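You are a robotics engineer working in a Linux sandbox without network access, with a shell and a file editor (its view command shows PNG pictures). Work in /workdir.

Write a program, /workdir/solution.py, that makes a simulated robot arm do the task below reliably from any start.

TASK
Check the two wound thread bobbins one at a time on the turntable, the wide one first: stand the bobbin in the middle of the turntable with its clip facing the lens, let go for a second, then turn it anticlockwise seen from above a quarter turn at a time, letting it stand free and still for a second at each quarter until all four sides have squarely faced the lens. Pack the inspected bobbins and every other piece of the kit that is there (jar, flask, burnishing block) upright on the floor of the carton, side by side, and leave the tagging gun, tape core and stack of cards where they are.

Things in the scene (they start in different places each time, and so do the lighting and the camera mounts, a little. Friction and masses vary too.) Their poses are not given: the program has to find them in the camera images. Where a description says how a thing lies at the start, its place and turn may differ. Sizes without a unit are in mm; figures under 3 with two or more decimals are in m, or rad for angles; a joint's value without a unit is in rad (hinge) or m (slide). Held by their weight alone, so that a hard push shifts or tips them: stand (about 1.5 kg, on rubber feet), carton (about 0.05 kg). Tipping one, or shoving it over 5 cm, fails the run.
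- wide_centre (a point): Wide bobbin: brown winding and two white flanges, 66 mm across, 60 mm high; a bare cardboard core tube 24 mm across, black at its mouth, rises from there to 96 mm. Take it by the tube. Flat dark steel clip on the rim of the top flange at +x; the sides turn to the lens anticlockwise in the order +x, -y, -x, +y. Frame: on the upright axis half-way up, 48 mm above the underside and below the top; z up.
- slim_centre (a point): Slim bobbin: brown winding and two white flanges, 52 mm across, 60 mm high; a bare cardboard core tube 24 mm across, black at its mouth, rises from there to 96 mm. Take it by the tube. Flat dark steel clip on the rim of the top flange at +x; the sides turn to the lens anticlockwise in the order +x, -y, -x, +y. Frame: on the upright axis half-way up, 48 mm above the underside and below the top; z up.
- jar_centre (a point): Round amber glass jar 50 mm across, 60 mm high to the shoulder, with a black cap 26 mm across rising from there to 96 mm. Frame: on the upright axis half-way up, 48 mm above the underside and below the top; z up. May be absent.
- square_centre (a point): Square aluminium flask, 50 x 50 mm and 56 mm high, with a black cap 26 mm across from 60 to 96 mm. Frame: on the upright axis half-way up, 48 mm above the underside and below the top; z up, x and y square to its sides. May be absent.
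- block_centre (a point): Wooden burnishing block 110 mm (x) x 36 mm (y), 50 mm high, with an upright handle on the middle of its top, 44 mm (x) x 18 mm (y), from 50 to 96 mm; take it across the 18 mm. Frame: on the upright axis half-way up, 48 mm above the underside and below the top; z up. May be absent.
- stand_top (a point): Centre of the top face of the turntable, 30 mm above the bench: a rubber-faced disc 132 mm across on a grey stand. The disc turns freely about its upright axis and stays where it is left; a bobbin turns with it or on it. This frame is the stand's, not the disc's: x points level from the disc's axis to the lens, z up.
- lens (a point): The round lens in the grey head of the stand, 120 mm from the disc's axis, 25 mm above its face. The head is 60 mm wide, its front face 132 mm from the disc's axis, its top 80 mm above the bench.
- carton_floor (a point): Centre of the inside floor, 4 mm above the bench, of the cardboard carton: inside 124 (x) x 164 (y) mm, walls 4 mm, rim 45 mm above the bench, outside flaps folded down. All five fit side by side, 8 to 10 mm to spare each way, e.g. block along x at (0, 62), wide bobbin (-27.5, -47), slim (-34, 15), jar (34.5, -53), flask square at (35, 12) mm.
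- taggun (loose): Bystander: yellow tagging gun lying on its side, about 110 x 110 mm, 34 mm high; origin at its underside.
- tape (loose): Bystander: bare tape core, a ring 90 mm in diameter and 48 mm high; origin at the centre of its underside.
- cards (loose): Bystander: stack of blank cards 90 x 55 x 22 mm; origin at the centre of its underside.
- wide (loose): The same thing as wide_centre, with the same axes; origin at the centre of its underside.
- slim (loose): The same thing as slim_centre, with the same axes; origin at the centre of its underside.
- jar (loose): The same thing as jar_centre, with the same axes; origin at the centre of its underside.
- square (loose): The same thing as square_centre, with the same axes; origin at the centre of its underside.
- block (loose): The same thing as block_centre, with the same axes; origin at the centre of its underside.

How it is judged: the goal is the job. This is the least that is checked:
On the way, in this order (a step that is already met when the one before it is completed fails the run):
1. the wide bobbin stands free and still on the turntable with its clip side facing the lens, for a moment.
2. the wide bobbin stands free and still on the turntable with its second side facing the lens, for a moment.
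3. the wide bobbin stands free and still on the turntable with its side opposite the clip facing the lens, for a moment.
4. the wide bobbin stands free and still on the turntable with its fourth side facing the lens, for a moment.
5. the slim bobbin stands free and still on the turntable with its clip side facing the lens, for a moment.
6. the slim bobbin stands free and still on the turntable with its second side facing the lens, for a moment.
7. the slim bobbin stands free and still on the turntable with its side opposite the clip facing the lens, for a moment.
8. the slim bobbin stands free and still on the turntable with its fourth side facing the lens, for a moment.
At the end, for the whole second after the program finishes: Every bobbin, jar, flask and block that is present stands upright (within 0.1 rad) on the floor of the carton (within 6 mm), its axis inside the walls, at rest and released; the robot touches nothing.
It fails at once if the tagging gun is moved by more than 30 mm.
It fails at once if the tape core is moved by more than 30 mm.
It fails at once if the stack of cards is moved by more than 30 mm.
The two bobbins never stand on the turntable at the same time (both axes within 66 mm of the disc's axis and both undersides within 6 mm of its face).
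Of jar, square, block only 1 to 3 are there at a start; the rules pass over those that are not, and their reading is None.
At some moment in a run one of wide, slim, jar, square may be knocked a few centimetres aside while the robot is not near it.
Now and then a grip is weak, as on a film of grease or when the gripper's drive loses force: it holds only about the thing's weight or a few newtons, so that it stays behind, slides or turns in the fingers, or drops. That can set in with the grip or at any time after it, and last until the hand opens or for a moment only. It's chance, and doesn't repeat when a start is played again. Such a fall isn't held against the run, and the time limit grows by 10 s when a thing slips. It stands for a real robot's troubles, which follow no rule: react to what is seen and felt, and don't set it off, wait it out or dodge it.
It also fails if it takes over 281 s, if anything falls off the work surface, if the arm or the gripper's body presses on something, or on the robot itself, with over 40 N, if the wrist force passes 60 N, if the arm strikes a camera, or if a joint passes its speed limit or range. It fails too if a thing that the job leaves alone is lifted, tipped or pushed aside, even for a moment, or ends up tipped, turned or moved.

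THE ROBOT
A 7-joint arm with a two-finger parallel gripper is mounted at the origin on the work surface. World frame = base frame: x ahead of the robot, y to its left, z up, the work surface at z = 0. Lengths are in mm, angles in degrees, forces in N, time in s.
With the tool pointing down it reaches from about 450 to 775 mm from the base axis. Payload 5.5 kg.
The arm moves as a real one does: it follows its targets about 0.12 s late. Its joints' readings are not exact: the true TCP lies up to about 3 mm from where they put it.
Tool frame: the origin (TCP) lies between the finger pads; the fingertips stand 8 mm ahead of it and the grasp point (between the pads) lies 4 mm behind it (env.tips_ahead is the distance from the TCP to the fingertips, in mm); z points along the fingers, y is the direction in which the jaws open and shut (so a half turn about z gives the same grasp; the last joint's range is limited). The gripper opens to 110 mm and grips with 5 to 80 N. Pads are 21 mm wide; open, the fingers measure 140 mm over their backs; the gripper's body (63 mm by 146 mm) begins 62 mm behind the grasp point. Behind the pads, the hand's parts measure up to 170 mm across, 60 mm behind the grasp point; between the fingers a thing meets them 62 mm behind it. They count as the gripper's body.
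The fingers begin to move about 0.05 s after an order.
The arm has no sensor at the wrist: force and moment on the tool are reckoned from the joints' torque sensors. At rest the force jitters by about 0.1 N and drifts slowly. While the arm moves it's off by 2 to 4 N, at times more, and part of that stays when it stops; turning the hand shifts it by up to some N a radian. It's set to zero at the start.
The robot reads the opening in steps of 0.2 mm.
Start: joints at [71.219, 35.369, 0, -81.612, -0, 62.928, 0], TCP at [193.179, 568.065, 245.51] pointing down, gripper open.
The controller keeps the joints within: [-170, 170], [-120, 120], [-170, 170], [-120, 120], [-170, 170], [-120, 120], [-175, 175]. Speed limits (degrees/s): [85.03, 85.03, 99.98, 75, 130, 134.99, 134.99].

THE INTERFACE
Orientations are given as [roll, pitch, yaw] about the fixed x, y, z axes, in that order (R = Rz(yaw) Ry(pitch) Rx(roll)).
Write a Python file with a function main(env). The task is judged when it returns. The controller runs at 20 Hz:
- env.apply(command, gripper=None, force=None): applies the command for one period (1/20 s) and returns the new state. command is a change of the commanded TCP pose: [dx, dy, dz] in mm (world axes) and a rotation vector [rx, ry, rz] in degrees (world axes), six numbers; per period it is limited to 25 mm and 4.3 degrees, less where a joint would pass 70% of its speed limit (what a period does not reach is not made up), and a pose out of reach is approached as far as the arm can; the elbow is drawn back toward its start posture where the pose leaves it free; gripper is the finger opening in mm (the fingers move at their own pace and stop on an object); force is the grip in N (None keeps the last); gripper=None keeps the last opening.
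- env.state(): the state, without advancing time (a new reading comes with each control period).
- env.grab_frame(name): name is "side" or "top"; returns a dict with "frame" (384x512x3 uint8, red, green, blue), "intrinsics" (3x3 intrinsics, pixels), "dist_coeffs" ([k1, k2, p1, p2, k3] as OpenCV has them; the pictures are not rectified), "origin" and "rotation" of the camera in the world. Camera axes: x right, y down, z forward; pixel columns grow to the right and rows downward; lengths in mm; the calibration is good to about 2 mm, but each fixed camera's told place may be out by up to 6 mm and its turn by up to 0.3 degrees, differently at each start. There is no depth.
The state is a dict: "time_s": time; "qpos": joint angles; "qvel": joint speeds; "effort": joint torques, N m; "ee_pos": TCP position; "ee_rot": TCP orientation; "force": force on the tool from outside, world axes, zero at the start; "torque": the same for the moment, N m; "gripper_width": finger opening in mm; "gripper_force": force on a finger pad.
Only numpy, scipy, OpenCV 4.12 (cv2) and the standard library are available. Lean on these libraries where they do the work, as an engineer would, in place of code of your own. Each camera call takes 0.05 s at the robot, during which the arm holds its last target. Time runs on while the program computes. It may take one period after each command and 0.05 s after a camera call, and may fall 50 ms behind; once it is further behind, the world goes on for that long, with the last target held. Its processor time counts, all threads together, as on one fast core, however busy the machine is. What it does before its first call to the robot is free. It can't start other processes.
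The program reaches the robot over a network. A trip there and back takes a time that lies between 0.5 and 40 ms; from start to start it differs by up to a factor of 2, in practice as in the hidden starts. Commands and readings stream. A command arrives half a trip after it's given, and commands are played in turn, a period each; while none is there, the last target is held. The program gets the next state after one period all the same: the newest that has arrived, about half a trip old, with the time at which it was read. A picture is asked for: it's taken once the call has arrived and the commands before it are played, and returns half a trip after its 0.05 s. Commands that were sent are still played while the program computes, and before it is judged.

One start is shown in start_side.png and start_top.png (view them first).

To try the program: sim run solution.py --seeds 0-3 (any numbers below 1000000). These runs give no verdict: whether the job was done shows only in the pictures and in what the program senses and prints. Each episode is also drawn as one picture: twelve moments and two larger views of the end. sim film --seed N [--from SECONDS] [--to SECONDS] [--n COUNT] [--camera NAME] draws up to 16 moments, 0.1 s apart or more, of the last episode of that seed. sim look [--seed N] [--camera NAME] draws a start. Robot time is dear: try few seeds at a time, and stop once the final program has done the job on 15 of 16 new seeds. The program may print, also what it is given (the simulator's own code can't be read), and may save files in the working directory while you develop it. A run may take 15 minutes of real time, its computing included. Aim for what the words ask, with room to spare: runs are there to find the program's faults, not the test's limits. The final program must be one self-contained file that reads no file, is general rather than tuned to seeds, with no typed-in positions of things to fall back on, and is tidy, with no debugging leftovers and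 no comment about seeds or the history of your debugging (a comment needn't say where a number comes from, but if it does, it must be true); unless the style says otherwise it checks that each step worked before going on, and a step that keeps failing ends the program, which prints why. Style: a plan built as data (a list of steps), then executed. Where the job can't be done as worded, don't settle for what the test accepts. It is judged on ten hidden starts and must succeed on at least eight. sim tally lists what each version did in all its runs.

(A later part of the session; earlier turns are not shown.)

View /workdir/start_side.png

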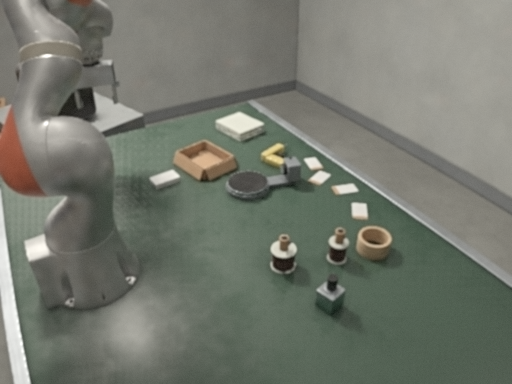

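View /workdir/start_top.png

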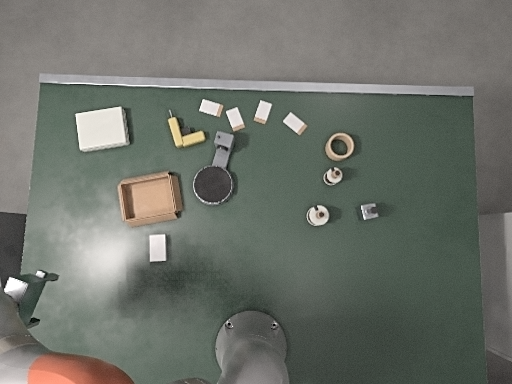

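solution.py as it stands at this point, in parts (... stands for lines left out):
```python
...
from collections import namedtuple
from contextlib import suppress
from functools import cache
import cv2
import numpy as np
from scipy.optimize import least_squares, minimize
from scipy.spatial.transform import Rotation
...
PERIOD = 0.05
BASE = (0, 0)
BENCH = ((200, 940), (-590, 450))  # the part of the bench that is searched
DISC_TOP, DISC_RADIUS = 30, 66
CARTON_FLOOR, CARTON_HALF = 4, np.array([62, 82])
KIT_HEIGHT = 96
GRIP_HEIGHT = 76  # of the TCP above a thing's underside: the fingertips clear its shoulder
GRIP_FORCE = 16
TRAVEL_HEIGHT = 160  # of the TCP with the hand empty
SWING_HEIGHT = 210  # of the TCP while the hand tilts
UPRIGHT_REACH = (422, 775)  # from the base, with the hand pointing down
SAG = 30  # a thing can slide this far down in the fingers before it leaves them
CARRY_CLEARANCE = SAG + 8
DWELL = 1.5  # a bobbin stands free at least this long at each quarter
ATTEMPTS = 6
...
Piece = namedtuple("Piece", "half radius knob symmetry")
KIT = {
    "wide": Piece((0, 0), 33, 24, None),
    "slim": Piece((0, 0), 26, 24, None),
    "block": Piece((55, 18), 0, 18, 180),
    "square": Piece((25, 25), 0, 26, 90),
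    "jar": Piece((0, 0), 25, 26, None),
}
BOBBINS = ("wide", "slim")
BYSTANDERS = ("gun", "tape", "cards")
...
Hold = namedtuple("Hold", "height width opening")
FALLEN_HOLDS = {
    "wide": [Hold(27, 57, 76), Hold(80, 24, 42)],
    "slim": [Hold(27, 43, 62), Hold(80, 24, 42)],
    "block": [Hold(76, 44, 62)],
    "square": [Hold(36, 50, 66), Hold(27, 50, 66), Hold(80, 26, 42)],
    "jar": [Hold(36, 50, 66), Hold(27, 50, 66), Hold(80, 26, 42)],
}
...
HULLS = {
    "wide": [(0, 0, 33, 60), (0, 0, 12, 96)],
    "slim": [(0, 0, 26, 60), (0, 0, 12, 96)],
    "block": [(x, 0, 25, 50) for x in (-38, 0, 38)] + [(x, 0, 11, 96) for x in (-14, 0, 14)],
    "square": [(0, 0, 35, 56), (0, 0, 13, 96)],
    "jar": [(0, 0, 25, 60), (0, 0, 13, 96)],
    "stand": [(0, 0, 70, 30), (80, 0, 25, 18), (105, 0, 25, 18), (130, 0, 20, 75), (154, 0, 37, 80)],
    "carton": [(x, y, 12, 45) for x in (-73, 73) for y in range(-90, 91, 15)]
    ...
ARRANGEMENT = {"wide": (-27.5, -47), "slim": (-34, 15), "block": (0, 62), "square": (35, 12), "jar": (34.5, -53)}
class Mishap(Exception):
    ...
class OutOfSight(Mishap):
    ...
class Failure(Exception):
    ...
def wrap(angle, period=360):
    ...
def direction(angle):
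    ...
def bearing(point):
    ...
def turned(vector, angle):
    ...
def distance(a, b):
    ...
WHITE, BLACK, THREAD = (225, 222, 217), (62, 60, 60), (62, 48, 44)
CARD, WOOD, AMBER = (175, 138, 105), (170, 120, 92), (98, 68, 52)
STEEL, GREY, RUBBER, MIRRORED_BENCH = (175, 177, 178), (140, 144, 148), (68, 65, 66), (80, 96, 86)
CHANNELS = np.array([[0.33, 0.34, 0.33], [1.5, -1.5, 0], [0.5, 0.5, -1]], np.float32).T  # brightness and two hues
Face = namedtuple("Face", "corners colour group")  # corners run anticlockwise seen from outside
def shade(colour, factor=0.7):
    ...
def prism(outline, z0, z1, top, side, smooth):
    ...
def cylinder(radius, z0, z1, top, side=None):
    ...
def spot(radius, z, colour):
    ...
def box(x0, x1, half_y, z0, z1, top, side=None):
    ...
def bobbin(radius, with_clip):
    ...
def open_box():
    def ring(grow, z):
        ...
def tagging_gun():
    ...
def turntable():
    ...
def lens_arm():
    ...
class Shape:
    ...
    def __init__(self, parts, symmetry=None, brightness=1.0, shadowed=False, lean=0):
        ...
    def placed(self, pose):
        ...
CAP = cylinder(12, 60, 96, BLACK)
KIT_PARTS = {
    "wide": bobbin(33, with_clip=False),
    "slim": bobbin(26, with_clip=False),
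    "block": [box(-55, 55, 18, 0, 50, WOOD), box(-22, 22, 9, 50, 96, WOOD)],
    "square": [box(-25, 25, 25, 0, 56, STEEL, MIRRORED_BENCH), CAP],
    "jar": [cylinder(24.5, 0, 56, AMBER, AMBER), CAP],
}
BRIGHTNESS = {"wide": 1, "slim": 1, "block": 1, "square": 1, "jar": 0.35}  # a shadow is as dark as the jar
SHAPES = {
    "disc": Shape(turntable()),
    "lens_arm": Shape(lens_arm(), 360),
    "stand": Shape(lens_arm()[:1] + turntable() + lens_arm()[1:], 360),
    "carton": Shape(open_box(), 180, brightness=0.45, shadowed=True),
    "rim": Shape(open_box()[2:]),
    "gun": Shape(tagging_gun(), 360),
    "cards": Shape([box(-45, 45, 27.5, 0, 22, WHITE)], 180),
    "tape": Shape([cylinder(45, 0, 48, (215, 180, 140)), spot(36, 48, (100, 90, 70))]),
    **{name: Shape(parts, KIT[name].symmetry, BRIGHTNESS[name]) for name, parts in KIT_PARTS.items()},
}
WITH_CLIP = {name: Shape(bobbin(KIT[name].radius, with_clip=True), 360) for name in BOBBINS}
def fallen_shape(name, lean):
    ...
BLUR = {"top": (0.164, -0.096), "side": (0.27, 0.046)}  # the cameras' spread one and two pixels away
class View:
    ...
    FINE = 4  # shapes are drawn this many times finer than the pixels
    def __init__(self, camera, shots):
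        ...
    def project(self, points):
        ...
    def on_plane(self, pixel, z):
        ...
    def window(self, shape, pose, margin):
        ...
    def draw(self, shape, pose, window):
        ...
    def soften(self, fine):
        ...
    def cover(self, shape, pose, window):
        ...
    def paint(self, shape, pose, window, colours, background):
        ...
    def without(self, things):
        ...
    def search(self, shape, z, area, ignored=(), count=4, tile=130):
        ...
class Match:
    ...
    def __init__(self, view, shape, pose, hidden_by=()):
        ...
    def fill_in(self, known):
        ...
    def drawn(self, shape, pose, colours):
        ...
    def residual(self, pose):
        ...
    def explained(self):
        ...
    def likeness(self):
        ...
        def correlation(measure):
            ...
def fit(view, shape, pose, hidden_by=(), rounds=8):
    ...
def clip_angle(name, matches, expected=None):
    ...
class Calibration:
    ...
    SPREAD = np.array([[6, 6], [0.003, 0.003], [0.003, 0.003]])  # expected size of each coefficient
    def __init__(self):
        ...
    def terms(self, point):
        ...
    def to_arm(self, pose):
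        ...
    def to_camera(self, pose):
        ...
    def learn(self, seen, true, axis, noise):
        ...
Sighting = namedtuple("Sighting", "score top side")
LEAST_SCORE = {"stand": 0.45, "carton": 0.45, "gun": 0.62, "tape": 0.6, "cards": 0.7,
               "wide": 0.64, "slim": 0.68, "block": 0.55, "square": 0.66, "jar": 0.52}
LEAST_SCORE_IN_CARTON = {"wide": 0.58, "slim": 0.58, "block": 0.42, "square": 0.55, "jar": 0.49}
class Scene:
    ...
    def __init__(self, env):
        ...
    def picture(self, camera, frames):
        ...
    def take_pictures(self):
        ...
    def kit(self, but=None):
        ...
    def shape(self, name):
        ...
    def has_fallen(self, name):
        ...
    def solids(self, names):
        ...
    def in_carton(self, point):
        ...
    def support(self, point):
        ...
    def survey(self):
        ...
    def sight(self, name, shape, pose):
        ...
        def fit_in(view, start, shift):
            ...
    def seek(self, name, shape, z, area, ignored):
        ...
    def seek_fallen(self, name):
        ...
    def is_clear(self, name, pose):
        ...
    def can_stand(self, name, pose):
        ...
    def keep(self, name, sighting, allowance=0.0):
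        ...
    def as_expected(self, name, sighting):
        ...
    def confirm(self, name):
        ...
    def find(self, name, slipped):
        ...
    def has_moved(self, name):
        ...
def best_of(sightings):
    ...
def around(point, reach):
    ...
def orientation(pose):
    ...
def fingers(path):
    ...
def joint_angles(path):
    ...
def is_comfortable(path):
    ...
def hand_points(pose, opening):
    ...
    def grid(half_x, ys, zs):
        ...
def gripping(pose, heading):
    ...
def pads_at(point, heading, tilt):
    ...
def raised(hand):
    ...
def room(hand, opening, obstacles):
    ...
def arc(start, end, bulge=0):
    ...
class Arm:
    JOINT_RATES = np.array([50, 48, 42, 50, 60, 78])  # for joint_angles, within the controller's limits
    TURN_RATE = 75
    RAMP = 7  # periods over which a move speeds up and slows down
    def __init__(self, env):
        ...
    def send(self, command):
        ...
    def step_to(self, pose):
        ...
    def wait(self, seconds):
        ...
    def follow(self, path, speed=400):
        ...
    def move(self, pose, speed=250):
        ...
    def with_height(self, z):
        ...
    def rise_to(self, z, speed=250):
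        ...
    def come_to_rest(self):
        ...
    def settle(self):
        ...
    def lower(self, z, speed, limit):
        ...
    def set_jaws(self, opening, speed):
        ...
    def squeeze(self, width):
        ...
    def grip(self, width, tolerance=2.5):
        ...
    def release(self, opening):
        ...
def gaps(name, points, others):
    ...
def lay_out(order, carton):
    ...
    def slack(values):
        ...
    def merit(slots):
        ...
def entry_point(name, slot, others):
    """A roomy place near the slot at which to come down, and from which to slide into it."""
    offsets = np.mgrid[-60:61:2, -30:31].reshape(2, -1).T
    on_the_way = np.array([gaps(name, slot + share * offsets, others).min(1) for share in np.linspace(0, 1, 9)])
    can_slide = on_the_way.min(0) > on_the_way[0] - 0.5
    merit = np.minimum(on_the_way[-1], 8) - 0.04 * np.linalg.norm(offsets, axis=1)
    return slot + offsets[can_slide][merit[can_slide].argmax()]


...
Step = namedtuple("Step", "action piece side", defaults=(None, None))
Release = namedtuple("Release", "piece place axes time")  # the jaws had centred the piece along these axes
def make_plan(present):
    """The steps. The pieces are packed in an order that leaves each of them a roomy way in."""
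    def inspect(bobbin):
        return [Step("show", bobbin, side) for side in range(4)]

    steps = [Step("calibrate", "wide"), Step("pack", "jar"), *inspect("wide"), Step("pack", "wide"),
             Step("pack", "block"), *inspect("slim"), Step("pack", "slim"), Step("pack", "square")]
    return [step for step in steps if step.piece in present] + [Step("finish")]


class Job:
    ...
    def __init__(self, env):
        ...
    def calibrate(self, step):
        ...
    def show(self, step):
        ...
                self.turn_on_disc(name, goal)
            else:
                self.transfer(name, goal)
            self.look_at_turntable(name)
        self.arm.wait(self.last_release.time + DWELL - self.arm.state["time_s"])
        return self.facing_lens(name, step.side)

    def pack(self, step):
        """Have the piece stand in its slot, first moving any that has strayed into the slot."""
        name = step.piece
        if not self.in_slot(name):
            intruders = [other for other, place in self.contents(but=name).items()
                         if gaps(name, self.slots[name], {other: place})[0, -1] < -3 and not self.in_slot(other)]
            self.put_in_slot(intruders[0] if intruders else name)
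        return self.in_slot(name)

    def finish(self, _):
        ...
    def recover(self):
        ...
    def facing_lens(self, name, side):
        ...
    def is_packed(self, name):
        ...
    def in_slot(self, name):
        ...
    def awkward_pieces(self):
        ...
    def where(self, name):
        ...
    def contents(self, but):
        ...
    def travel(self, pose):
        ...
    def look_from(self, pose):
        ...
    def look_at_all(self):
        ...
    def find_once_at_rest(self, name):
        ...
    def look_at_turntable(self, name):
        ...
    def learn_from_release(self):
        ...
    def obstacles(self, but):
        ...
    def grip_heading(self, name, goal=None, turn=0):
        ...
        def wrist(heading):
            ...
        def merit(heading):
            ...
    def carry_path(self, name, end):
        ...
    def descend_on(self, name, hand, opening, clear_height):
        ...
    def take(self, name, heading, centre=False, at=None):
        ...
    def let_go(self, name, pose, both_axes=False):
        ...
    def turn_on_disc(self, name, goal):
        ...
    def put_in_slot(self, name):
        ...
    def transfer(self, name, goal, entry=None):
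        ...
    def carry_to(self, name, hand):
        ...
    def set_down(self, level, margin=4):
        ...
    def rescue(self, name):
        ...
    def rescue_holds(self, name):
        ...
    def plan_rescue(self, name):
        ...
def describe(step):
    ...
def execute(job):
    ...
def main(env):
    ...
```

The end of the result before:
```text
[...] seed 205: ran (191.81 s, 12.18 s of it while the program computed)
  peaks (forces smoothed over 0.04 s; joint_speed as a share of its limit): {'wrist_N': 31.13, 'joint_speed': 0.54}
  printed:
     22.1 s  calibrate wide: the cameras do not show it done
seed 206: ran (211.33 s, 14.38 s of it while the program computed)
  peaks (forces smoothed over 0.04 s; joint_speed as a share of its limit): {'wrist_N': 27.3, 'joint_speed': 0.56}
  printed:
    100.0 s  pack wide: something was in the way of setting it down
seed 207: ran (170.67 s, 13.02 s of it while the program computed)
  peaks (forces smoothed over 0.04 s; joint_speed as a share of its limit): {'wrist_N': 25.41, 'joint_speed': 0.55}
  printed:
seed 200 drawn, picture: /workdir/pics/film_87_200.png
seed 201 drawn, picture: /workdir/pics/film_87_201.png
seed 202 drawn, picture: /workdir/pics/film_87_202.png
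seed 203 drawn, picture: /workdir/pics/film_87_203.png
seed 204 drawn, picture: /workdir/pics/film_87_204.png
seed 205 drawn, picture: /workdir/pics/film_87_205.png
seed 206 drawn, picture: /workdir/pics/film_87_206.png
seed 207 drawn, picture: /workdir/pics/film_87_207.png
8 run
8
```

```bash
cd /workdir; md5sum solution.py; sed -n '/seed 206: ran/,/seed 207: ran/p' f1.txt; sim film --seed 206 --from 84 --to 93 --n 12 --camera side
python3 - <<'E'
import solution as S, numpy as np
from solution import *
for tol in (0.5,1.0,1.5):
  print(tol)
  for ext in (['jar','block','square'],['jar','block'],['block','square']):
    order=[s.piece for s in make_plan(['wide','slim']+ext) if s.action=='pack']; sl=lay_out(order,np.array([500,300,0,0.]))
    n='slim'; o={m:sl[m] for m in order[:order.index(n)]}; slot=sl[n]
    off=np.mgrid[-60:61:2,-30:31].reshape(2,-1).T
    w=np.array([gaps(n,slot+s*off,o).min(1) for s in np.linspace(0,1,9)]); ok=w.min(0)>w[0]-tol
    m=np.minimum(w[-1],8)-.04*np.linalg.norm(off,axis=1); k=np.flatnonzero(ok)[m[ok].argmax()]
    print('  ',ext,off[k],w[:,k].round(1))
E
```

```text
ca5ea4a017542bb9c0c7b400615b588c  solution.py
seed 206: ran (211.33 s, 14.38 s of it while the program computed)
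  peaks (forces smoothed over 0.04 s; joint_speed as a share of its limit): {'wrist_N': 27.3, 'joint_speed': 0.56}
  printed:
     22.7 s  calibrate wide: done
     44.1 s  pack jar: done
     56.7 s  show wide, side 1: done
     65.8 s  show wide, side 2: done
     74.9 s  show wide, side 3: done
     84.1 s  show wide, side 4: done
    100.0 s  pack wide: something was in the way of setting it down
    117.5 s  pack wide: done
    134.1 s  pack block: done
    146.4 s  show slim, side 1: done
    155.6 s  show slim, side 2: done
    164.7 s  show slim, side 3: done
    173.9 s  show slim, side 4: done
    188.2 s  pack slim: done
    208.7 s  pack square: done
    209.5 s  finish: done
seed 207: ran (170.67 s, 13.02 s of it while the program computed)
picture: /workdir/pics/part_2_206.png
0.5
   ['jar', 'block', 'square'] [0 0] [2.6 2.6 2.6 2.6 2.6 2.6 2.6 2.6 2.6]
   ['jar', 'block'] [0 0] [4. 4. 4. 4. 4. 4. 4. 4. 4.]
   ['block', 'square'] [0 0] [2.7 2.7 2.7 2.7 2.7 2.7 2.7 2.7 2.7]
1.0
   ['jar', 'block', 'square'] [-52   3] [2.6 1.8 1.6 2.2 3.4 4.5 4.9 5.2 5.6]
   ['jar', 'block'] [0 0] [4. 4. 4. 4. 4. 4. 4. 4. 4.]
   ['block', 'square'] [0 0] [2.7 2.7 2.7 2.7 2.7 2.7 2.7 2.7 2.7]
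1.5
   ['jar', 'block', 'square'] [-52   5] [2.6 1.5 1.1 1.4 2.4 4.1 6.4 7.  7.6]
   ['jar', 'block'] [-52   4] [4.  2.9 2.5 2.8 3.7 5.3 7.  7.5 8. ]
   ['block', 'square'] [60  3] [2.7 1.5 1.3 1.9 3.5 4.6 5.  5.3 5.7]
```

View /workdir/pics/part_2_206.png

View /workdir/pics/film_87_206.png

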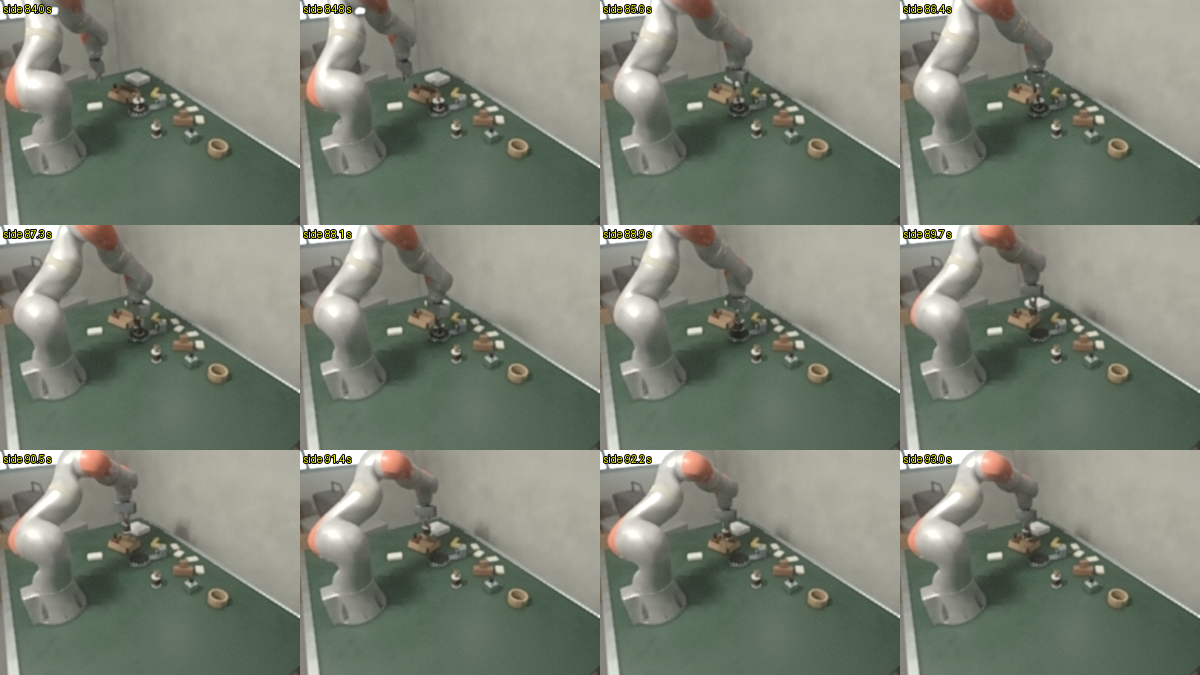

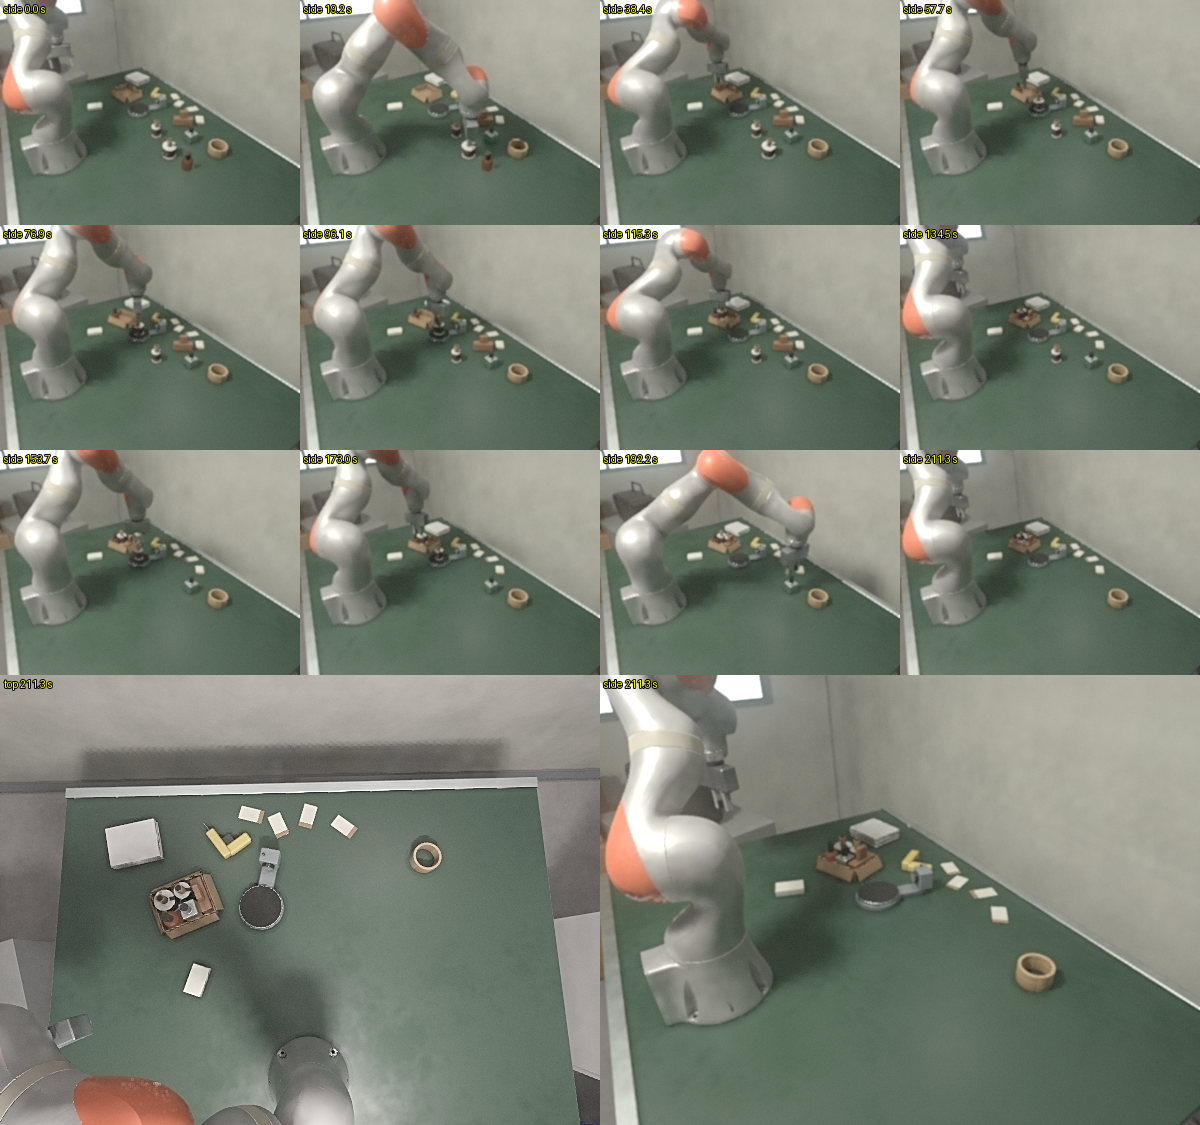

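```bash
cd /workdir; python3 - <<'E'
s=open('solution.py').read()
def rep(a,b):
    global s
    assert s.count(a)==1,a
    s=s.replace(a,b)
rep("on_the_way[0] - 0.5","on_the_way[0] - 1.5")
rep('return [Step("show", bobbin, side) for side in range(4)]','return [Step("show", bobbin, side) for side in range(4)] + [Step("survey")]')
rep('''    return [step for step in steps if step.piece in present] + [Step("finish")]''','''    return [step for step in steps if step.piece in (None, *present)] + [Step("finish")]''')
rep('''    def pack(self, step):''','''    def survey(self, _):
        """Catch up with whatever has moved while only the turntable was watched."""
        self.look_at_all()
        return True

    def pack(self, step):''')
open('solution.py','w').write(s)
E
md5sum solution.py; sim run solution.py --seeds 300-307 > f2.txt; grep -vE ": done" f2.txt; grep -c "finish: done" f2.txt
```

```text
b017976cdecfc2dc0de8dce7123af291  solution.py
seed 300: ran (202.42 s, 13.38 s of it while the program computed)
  peaks (forces smoothed over 0.04 s; joint_speed as a share of its limit): {'wrist_N': 25.85, 'joint_speed': 0.58}
  printed:
seed 301: ran (160.67 s, 12.11 s of it while the program computed)
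  peaks (forces smoothed over 0.04 s; joint_speed as a share of its limit): {'wrist_N': 19.04, 'joint_speed': 0.56}
  printed:
seed 302: ran (218.47 s, 14.88 s of it while the program computed)
  peaks (forces smoothed over 0.04 s; joint_speed as a share of its limit): {'wrist_N': 29.64, 'joint_speed': 0.56}
  printed:
     57.6 s  show wide, side 1: the cameras do not show it done
     65.4 s  show wide, side 1: it slipped out of the fingers
seed 303: ran (203.93 s, 15.36 s of it while the program computed)
  peaks (forces smoothed over 0.04 s; joint_speed as a share of its limit): {'wrist_N': 25.06, 'joint_speed': 0.55}
  printed:
seed 304: ran (182.52 s, 11.92 s of it while the program computed)
  peaks (forces smoothed over 0.04 s; joint_speed as a share of its limit): {'wrist_N': 27.37, 'joint_speed': 0.55}
  printed:
seed 305: ran (200.14 s, 14.35 s of it while the program computed)
  peaks (forces smoothed over 0.04 s; joint_speed as a share of its limit): {'wrist_N': 26.81, 'joint_speed': 0.55}
  printed:
seed 306: ran (159.43 s, 12.52 s of it while the program computed)
  peaks (forces smoothed over 0.04 s; joint_speed as a share of its limit): {'wrist_N': 25.32, 'joint_speed': 0.56}
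  printed:
seed 307: ran (225.88 s, 15.21 s of it while the program computed)
  peaks (forces smoothed over 0.04 s; joint_speed as a share of its limit): {'wrist_N': 24.62, 'joint_speed': 0.56}
  printed:
     59.1 s  show wide, side 1: the cameras do not show it done
    183.1 s  pack slim: it slipped out of the fingers
seed 300 drawn, picture: /workdir/pics/film_95_300.png
seed 301 drawn, picture: /workdir/pics/film_95_301.png
seed 302 drawn, picture: /workdir/pics/film_95_302.png
seed 303 drawn, picture: /workdir/pics/film_95_303.png
seed 304 drawn, picture: /workdir/pics/film_95_304.png
seed 305 drawn, picture: /workdir/pics/film_95_305.png
seed 306 drawn, picture: /workdir/pics/film_95_306.png
seed 307 drawn, picture: /workdir/pics/film_95_307.png
8 run
8
```

```bash
cd /workdir; sim run solution.py --seeds 308-315 > f3.txt; grep -vE ": done" f3.txt; grep -c "finish: done" f3.txt; python3 - <<'E'
import cv2,glob,numpy as np
t=[]
for s in range(300,316):
    im=cv2.imread(sorted(glob.glob('/workdir/pics/film_*_%d.png'%s))[-1])
    c=cv2.resize(im[785:1035,110:470],None,fx=1.38,fy=1.38,interpolation=cv2.INTER_CUBIC); cv2.putText(c,str(s),(5,20),0,.6,(0,0,255),2); t.append(c)
cv2.imwrite('/workdir/pics/ends.png',np.vstack([np.hstack(t[k:k+4]) for k in range(0,16,4)]))
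E
```

View /workdir/pics/ends.png

```text
seed 308: ran (202.59 s, 13.48 s of it while the program computed)
  peaks (forces smoothed over 0.04 s; joint_speed as a share of its limit): {'wrist_N': 24.16, 'joint_speed': 0.56}
  printed:
seed 309: ran (212.72 s, 15.07 s of it while the program computed)
  peaks (forces smoothed over 0.04 s; joint_speed as a share of its limit): {'wrist_N': 25.97, 'joint_speed': 0.55}
  printed:
    171.1 s  pack slim: it slipped out of the fingers
seed 310: ran (179.76 s, 12.51 s of it while the program computed)
  peaks (forces smoothed over 0.04 s; joint_speed as a share of its limit): {'wrist_N': 28.88, 'joint_speed': 0.56}
  printed:
seed 311: ran (223.94 s, 20.89 s of it while the program computed)
  peaks (forces smoothed over 0.04 s; joint_speed as a share of its limit): {'wrist_N': 26.04, 'joint_speed': 0.56}
  printed:
    116.1 s  pack block: it slipped out of the fingers
seed 312: ran (187.19 s, 15.07 s of it while the program computed)
  peaks (forces smoothed over 0.04 s; joint_speed as a share of its limit): {'wrist_N': 21.92, 'joint_speed': 0.55}
  printed:
     23.7 s  calibrate wide: the cameras do not show it done
     49.2 s  show wide, side 1: it slipped out of the fingers
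seed 313: ran (204.1 s, 15.81 s of it while the program computed)
  peaks (forces smoothed over 0.04 s; joint_speed as a share of its limit): {'wrist_N': 27.28, 'joint_speed': 0.55}
  printed:
seed 314: ran (171.24 s, 12.31 s of it while the program computed)
  peaks (forces smoothed over 0.04 s; joint_speed as a share of its limit): {'wrist_N': 27.57, 'joint_speed': 0.54}
  printed:
    116.3 s  show slim, side 1: the cameras do not show it done
seed 315: ran (187.07 s, 18.98 s of it while the program computed)
  peaks (forces smoothed over 0.04 s; joint_speed as a share of its limit): {'wrist_N': 25.52, 'joint_speed': 0.56}
  printed:
seed 308 drawn, picture: /workdir/pics/film_103_308.png
seed 309 drawn, picture: /workdir/pics/film_103_309.png
seed 310 drawn, picture: /workdir/pics/film_103_310.png
seed 311 drawn, picture: /workdir/pics/film_103_311.png
seed 312 drawn, picture: /workdir/pics/film_103_312.png
seed 313 drawn, picture: /workdir/pics/film_103_313.png
seed 314 drawn, picture: /workdir/pics/film_103_314.png
seed 315 drawn, picture: /workdir/pics/film_103_315.png
8 run
8
```

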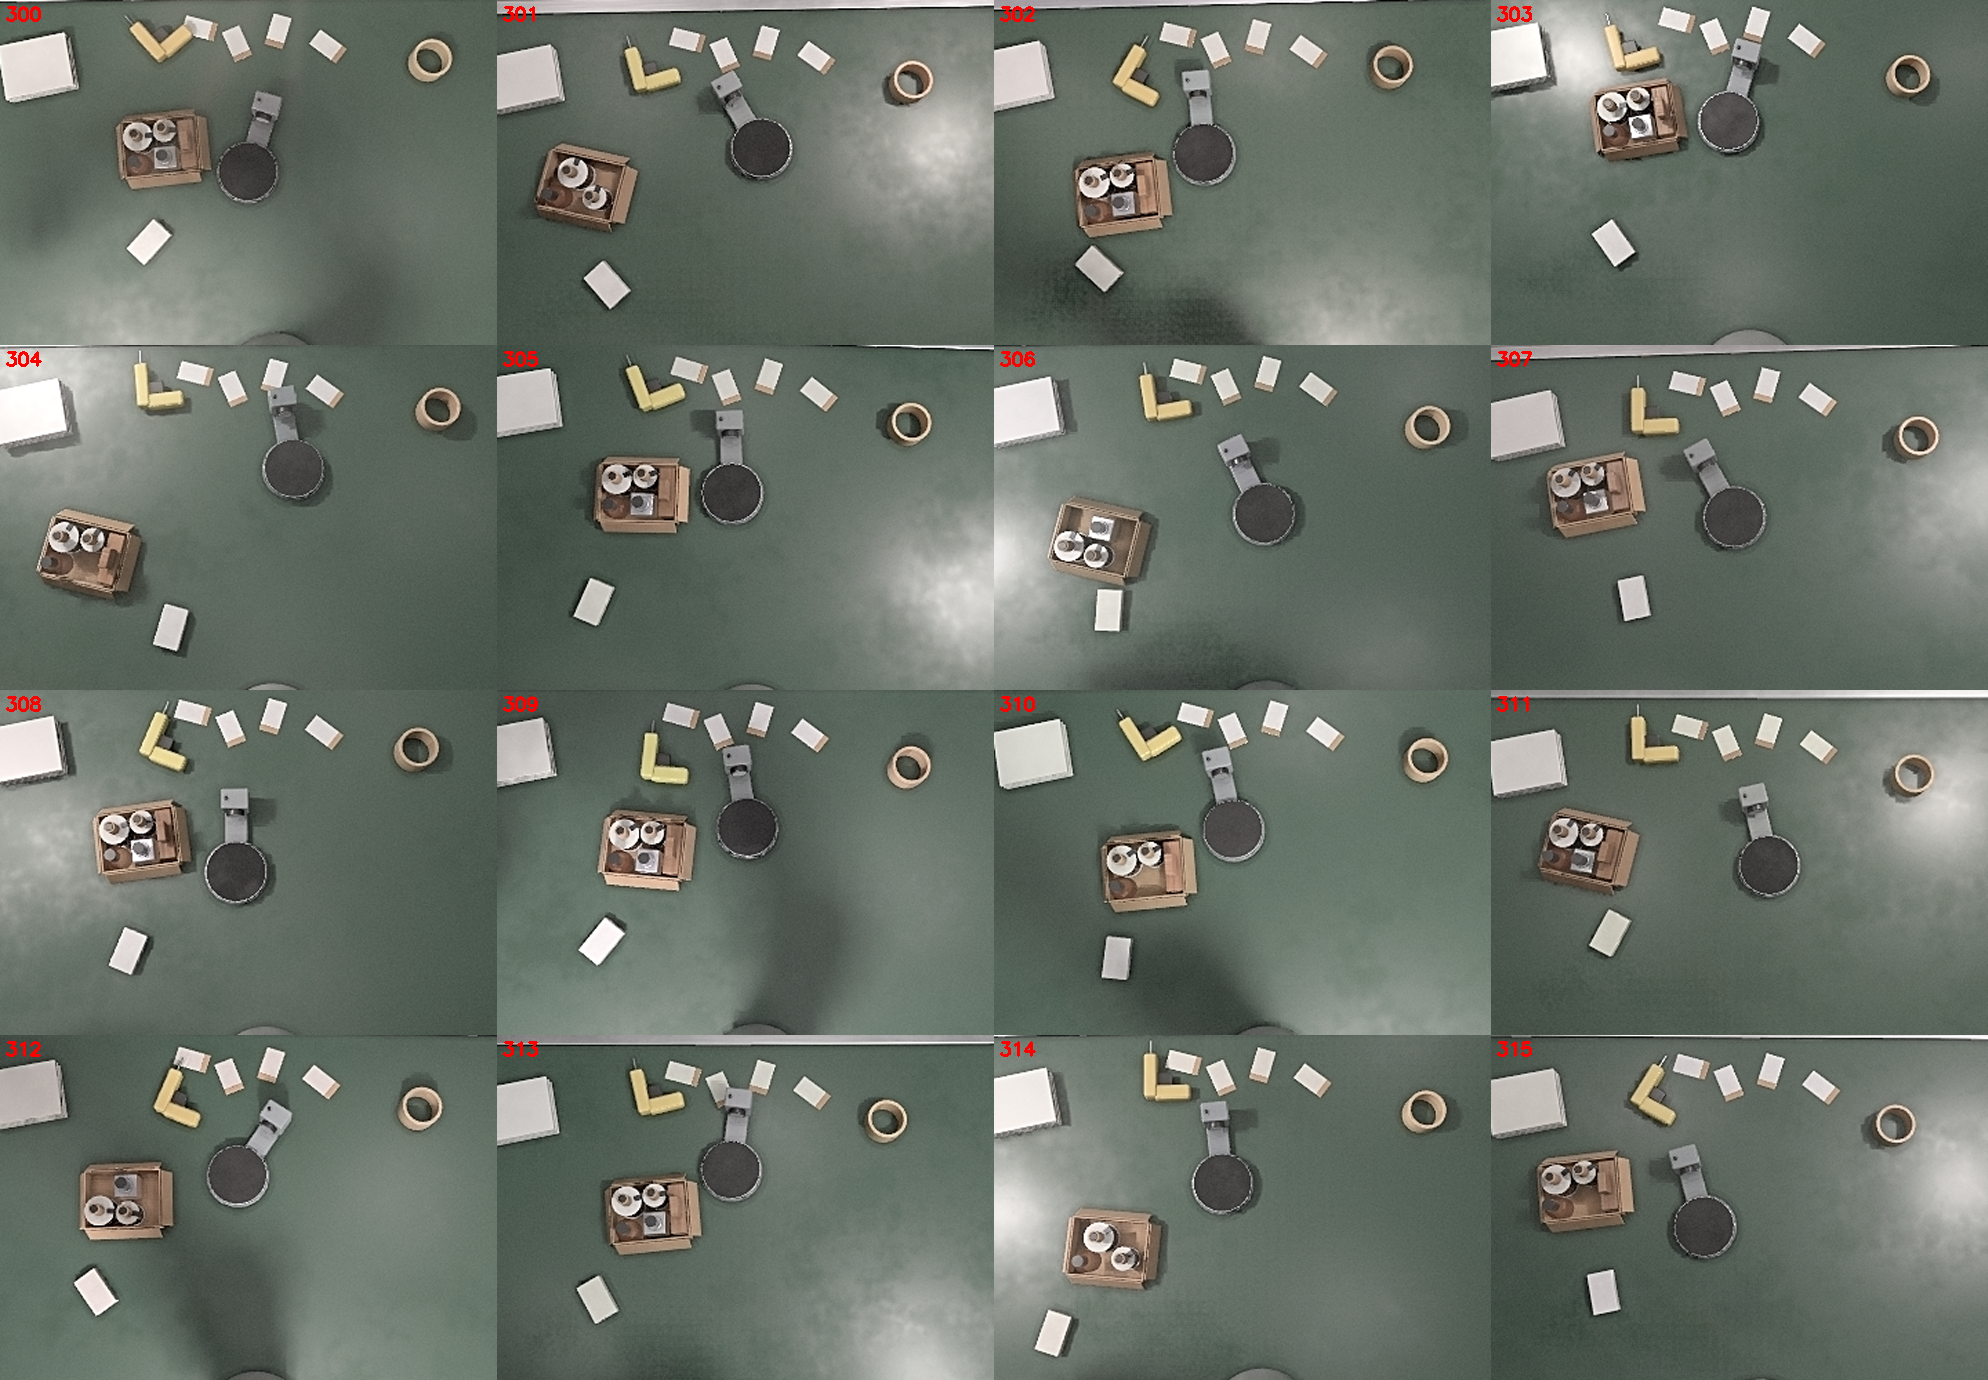

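```bash
cd /workdir; python3 - <<'E'
import re,subprocess,cv2,numpy as np
t=open('f3.txt').read(); rows=[]
for seed in (308,312):
    b=t[t.index('seed %d: ran'%seed):]; b=b[:b.index('finish: done')]; r=[]
    for m in re.finditer(r'([\d.]+) s  show (\w+), side (\d): done',b):
        x=float(m[1]); o=subprocess.run(['sim','film','--seed',str(seed),'--from',str(x-.1),'--to',str(x),'--n','1','--camera','top'],capture_output=True,text=True).stdout
        im=cv2.imread(o.split()[-1]); h,w=im.shape[:2]
        if not r: print(im.shape)
        r.append(im)
    rows.append(r)
import pickle; pickle.dump(rows,open('data/q.pkl','wb')); cv2.imwrite('pics/z.png',rows[0][0])
E
sim tally | tail -8; md5sum solution.py; grep -nE "seed|debug|open\(" solution.py
```

View /workdir/pics/z.png

```text
(450, 1200, 3)
(450, 1200, 3)
version 2, probe.py: 48 runs, on seeds 0-47; peak wrist force 0 N, highest fall 0 mm, largest shift of a thing to be left alone 0 mm
version 3, probe2.py: 1 runs, on seeds 0; peak wrist force 1 N, highest fall 0 mm, largest shift of a thing to be left alone 0 mm
version 4, dev.py: 13 runs, on seeds 0-12; peak wrist force 36 N, highest fall 0 mm, largest shift of a thing to be left alone 0 mm
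version 5, dev.py: 4 runs, on seeds 0-2; peak wrist force 27 N, highest fall 62 mm, largest shift of a thing to be left alone 0 mm
version 6, dev.py: 9 runs, on seeds 2,100-107; peak wrist force 35 N, highest fall 4 mm, largest shift of a thing to be left alone 0 mm
version 7, dev.py: 2 runs, on seeds 104,106; peak wrist force 31 N, highest fall 0 mm, largest shift of a thing to be left alone 0 mm
version 8, solution.py: 8 runs, on seeds 200-207; peak wrist force 31 N, highest fall 1 mm, largest shift of a thing to be left alone 6 mm
version 9, solution.py as it stands: 16 runs, on seeds 300-315; peak wrist force 30 N, highest fall 0 mm, largest shift of a thing to be left alone 0 mm
b017976cdecfc2dc0de8dce7123af291  solution.py
```

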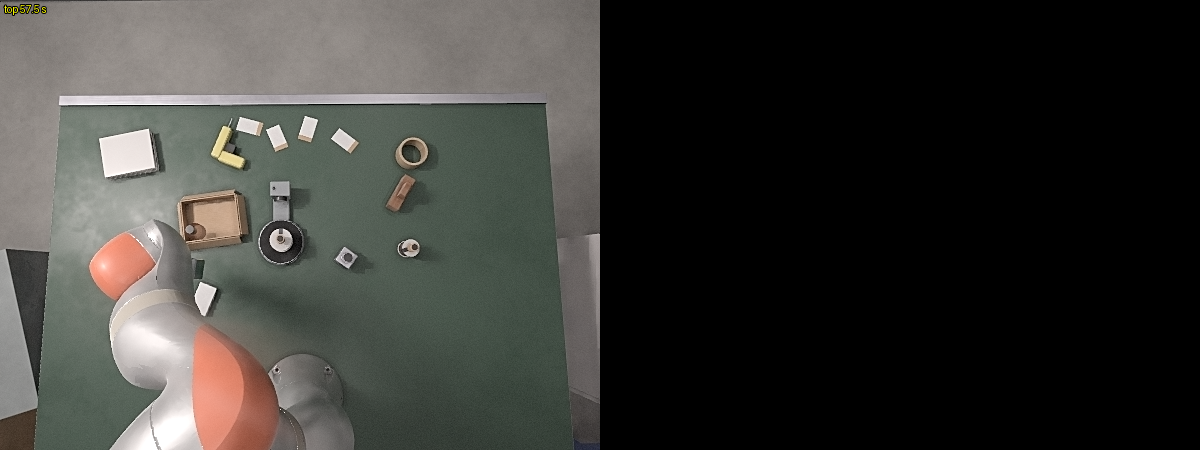

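```bash
cd /workdir && md5sum solution.py && python3 -c "
import pickle
q=pickle.load(open('data/q.pkl','rb'))
print(type(q), len(q))
if isinstance(q,dict):
    for k,v in q.items(): print(k,type(v), getattr(v,'shape',None) or len(v))
else:
    for v in q: print(type(v), [getattr(x,'shape',x) for x in v] if isinstance(v,(list,tuple)) else v.shape)
"; sim tally | tail -25
```

```text
b017976cdecfc2dc0de8dce7123af291  solution.py
<class 'list'> 2
<class 'list'> [(450, 1200, 3), (450, 1200, 3), (450, 1200, 3), (450, 1200, 3), (450, 1200, 3), (450, 1200, 3), (450, 1200, 3), (450, 1200, 3)]
<class 'list'> [(450, 1200, 3), (450, 1200, 3), (450, 1200, 3), (450, 1200, 3), (450, 1200, 3), (450, 1200, 3), (450, 1200, 3), (450, 1200, 3)]
version 1, probe.py: 2 runs, on seeds 0-1; peak wrist force 0 N, highest fall 0 mm, largest shift of a thing to be left alone 0 mm
version 2, probe.py: 48 runs, on seeds 0-47; peak wrist force 0 N, highest fall 0 mm, largest shift of a thing to be left alone 0 mm
version 3, probe2.py: 1 runs, on seeds 0; peak wrist force 1 N, highest fall 0 mm, largest shift of a thing to be left alone 0 mm
version 4, dev.py: 13 runs, on seeds 0-12; peak wrist force 36 N, highest fall 0 mm, largest shift of a thing to be left alone 0 mm
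version 5, dev.py: 4 runs, on seeds 0-2; peak wrist force 27 N, highest fall 62 mm, largest shift of a thing to be left alone 0 mm
version 6, dev.py: 9 runs, on seeds 2,100-107; peak wrist force 35 N, highest fall 4 mm, largest shift of a thing to be left alone 0 mm
version 7, dev.py: 2 runs, on seeds 104,106; peak wrist force 31 N, highest fall 0 mm, largest shift of a thing to be left alone 0 mm
version 8, solution.py: 8 runs, on seeds 200-207; peak wrist force 31 N, highest fall 1 mm, largest shift of a thing to be left alone 6 mm
version 9, solution.py as it stands: 16 runs, on seeds 300-315; peak wrist force 30 N, highest fall 0 mm, largest shift of a thing to be left alone 0 mm
```

```bash
cd /workdir && python3 -c "
import pickle,cv2,numpy as np
q=pickle.load(open('data/q.pkl','rb'))
fr=q[0]
t=[cv2.resize(f[241-65:241+65,282-65:282+65],(390,390),interpolation=cv2.INTER_CUBIC) for f in fr]
cv2.imwrite('data/m308.png',np.vstack([np.hstack(t[:4]),np.hstack(t[4:])]))
cv2.imwrite('data/f312.png',q[1][0])
"
```

View /workdir/data/m308.png

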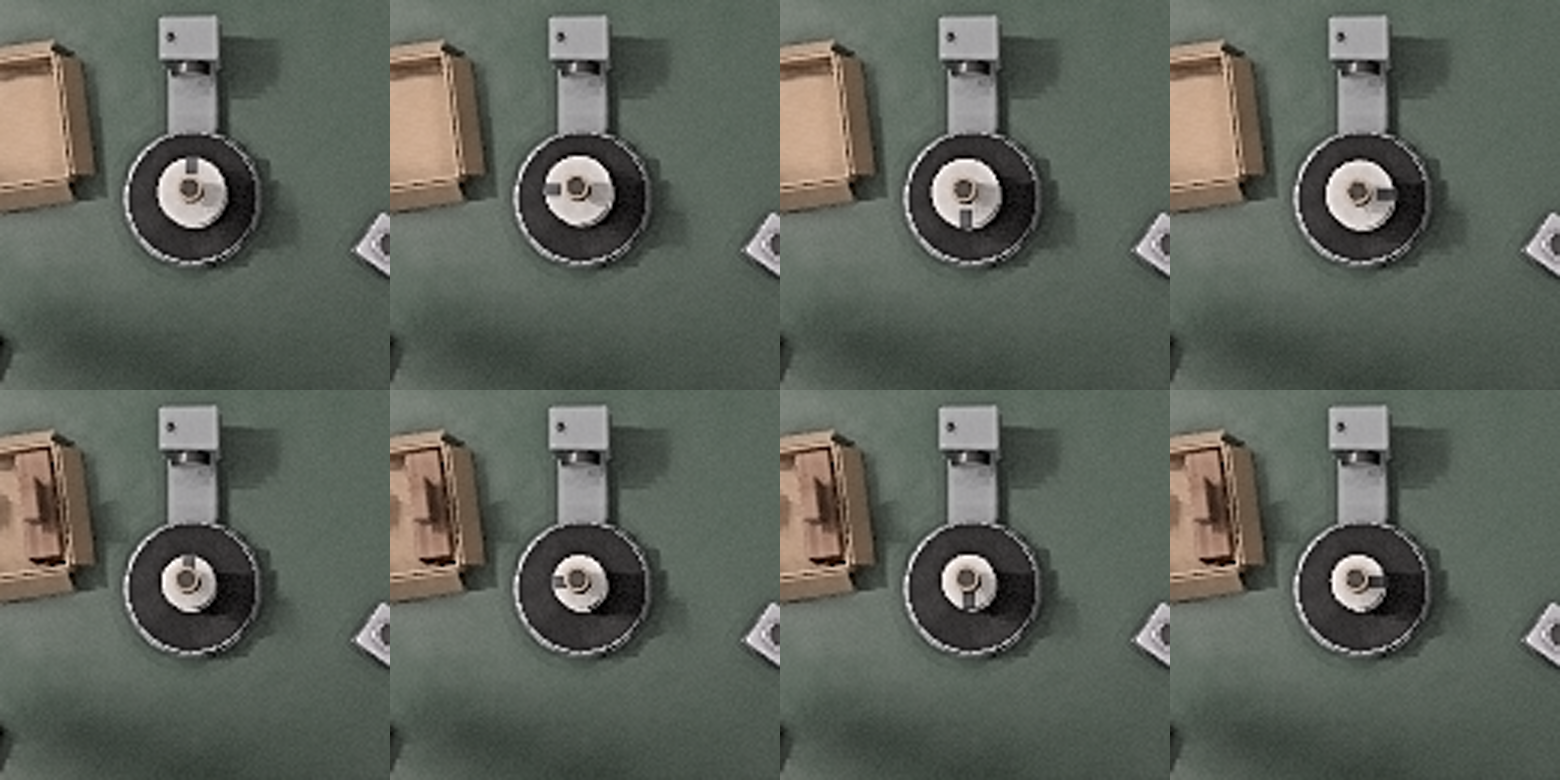

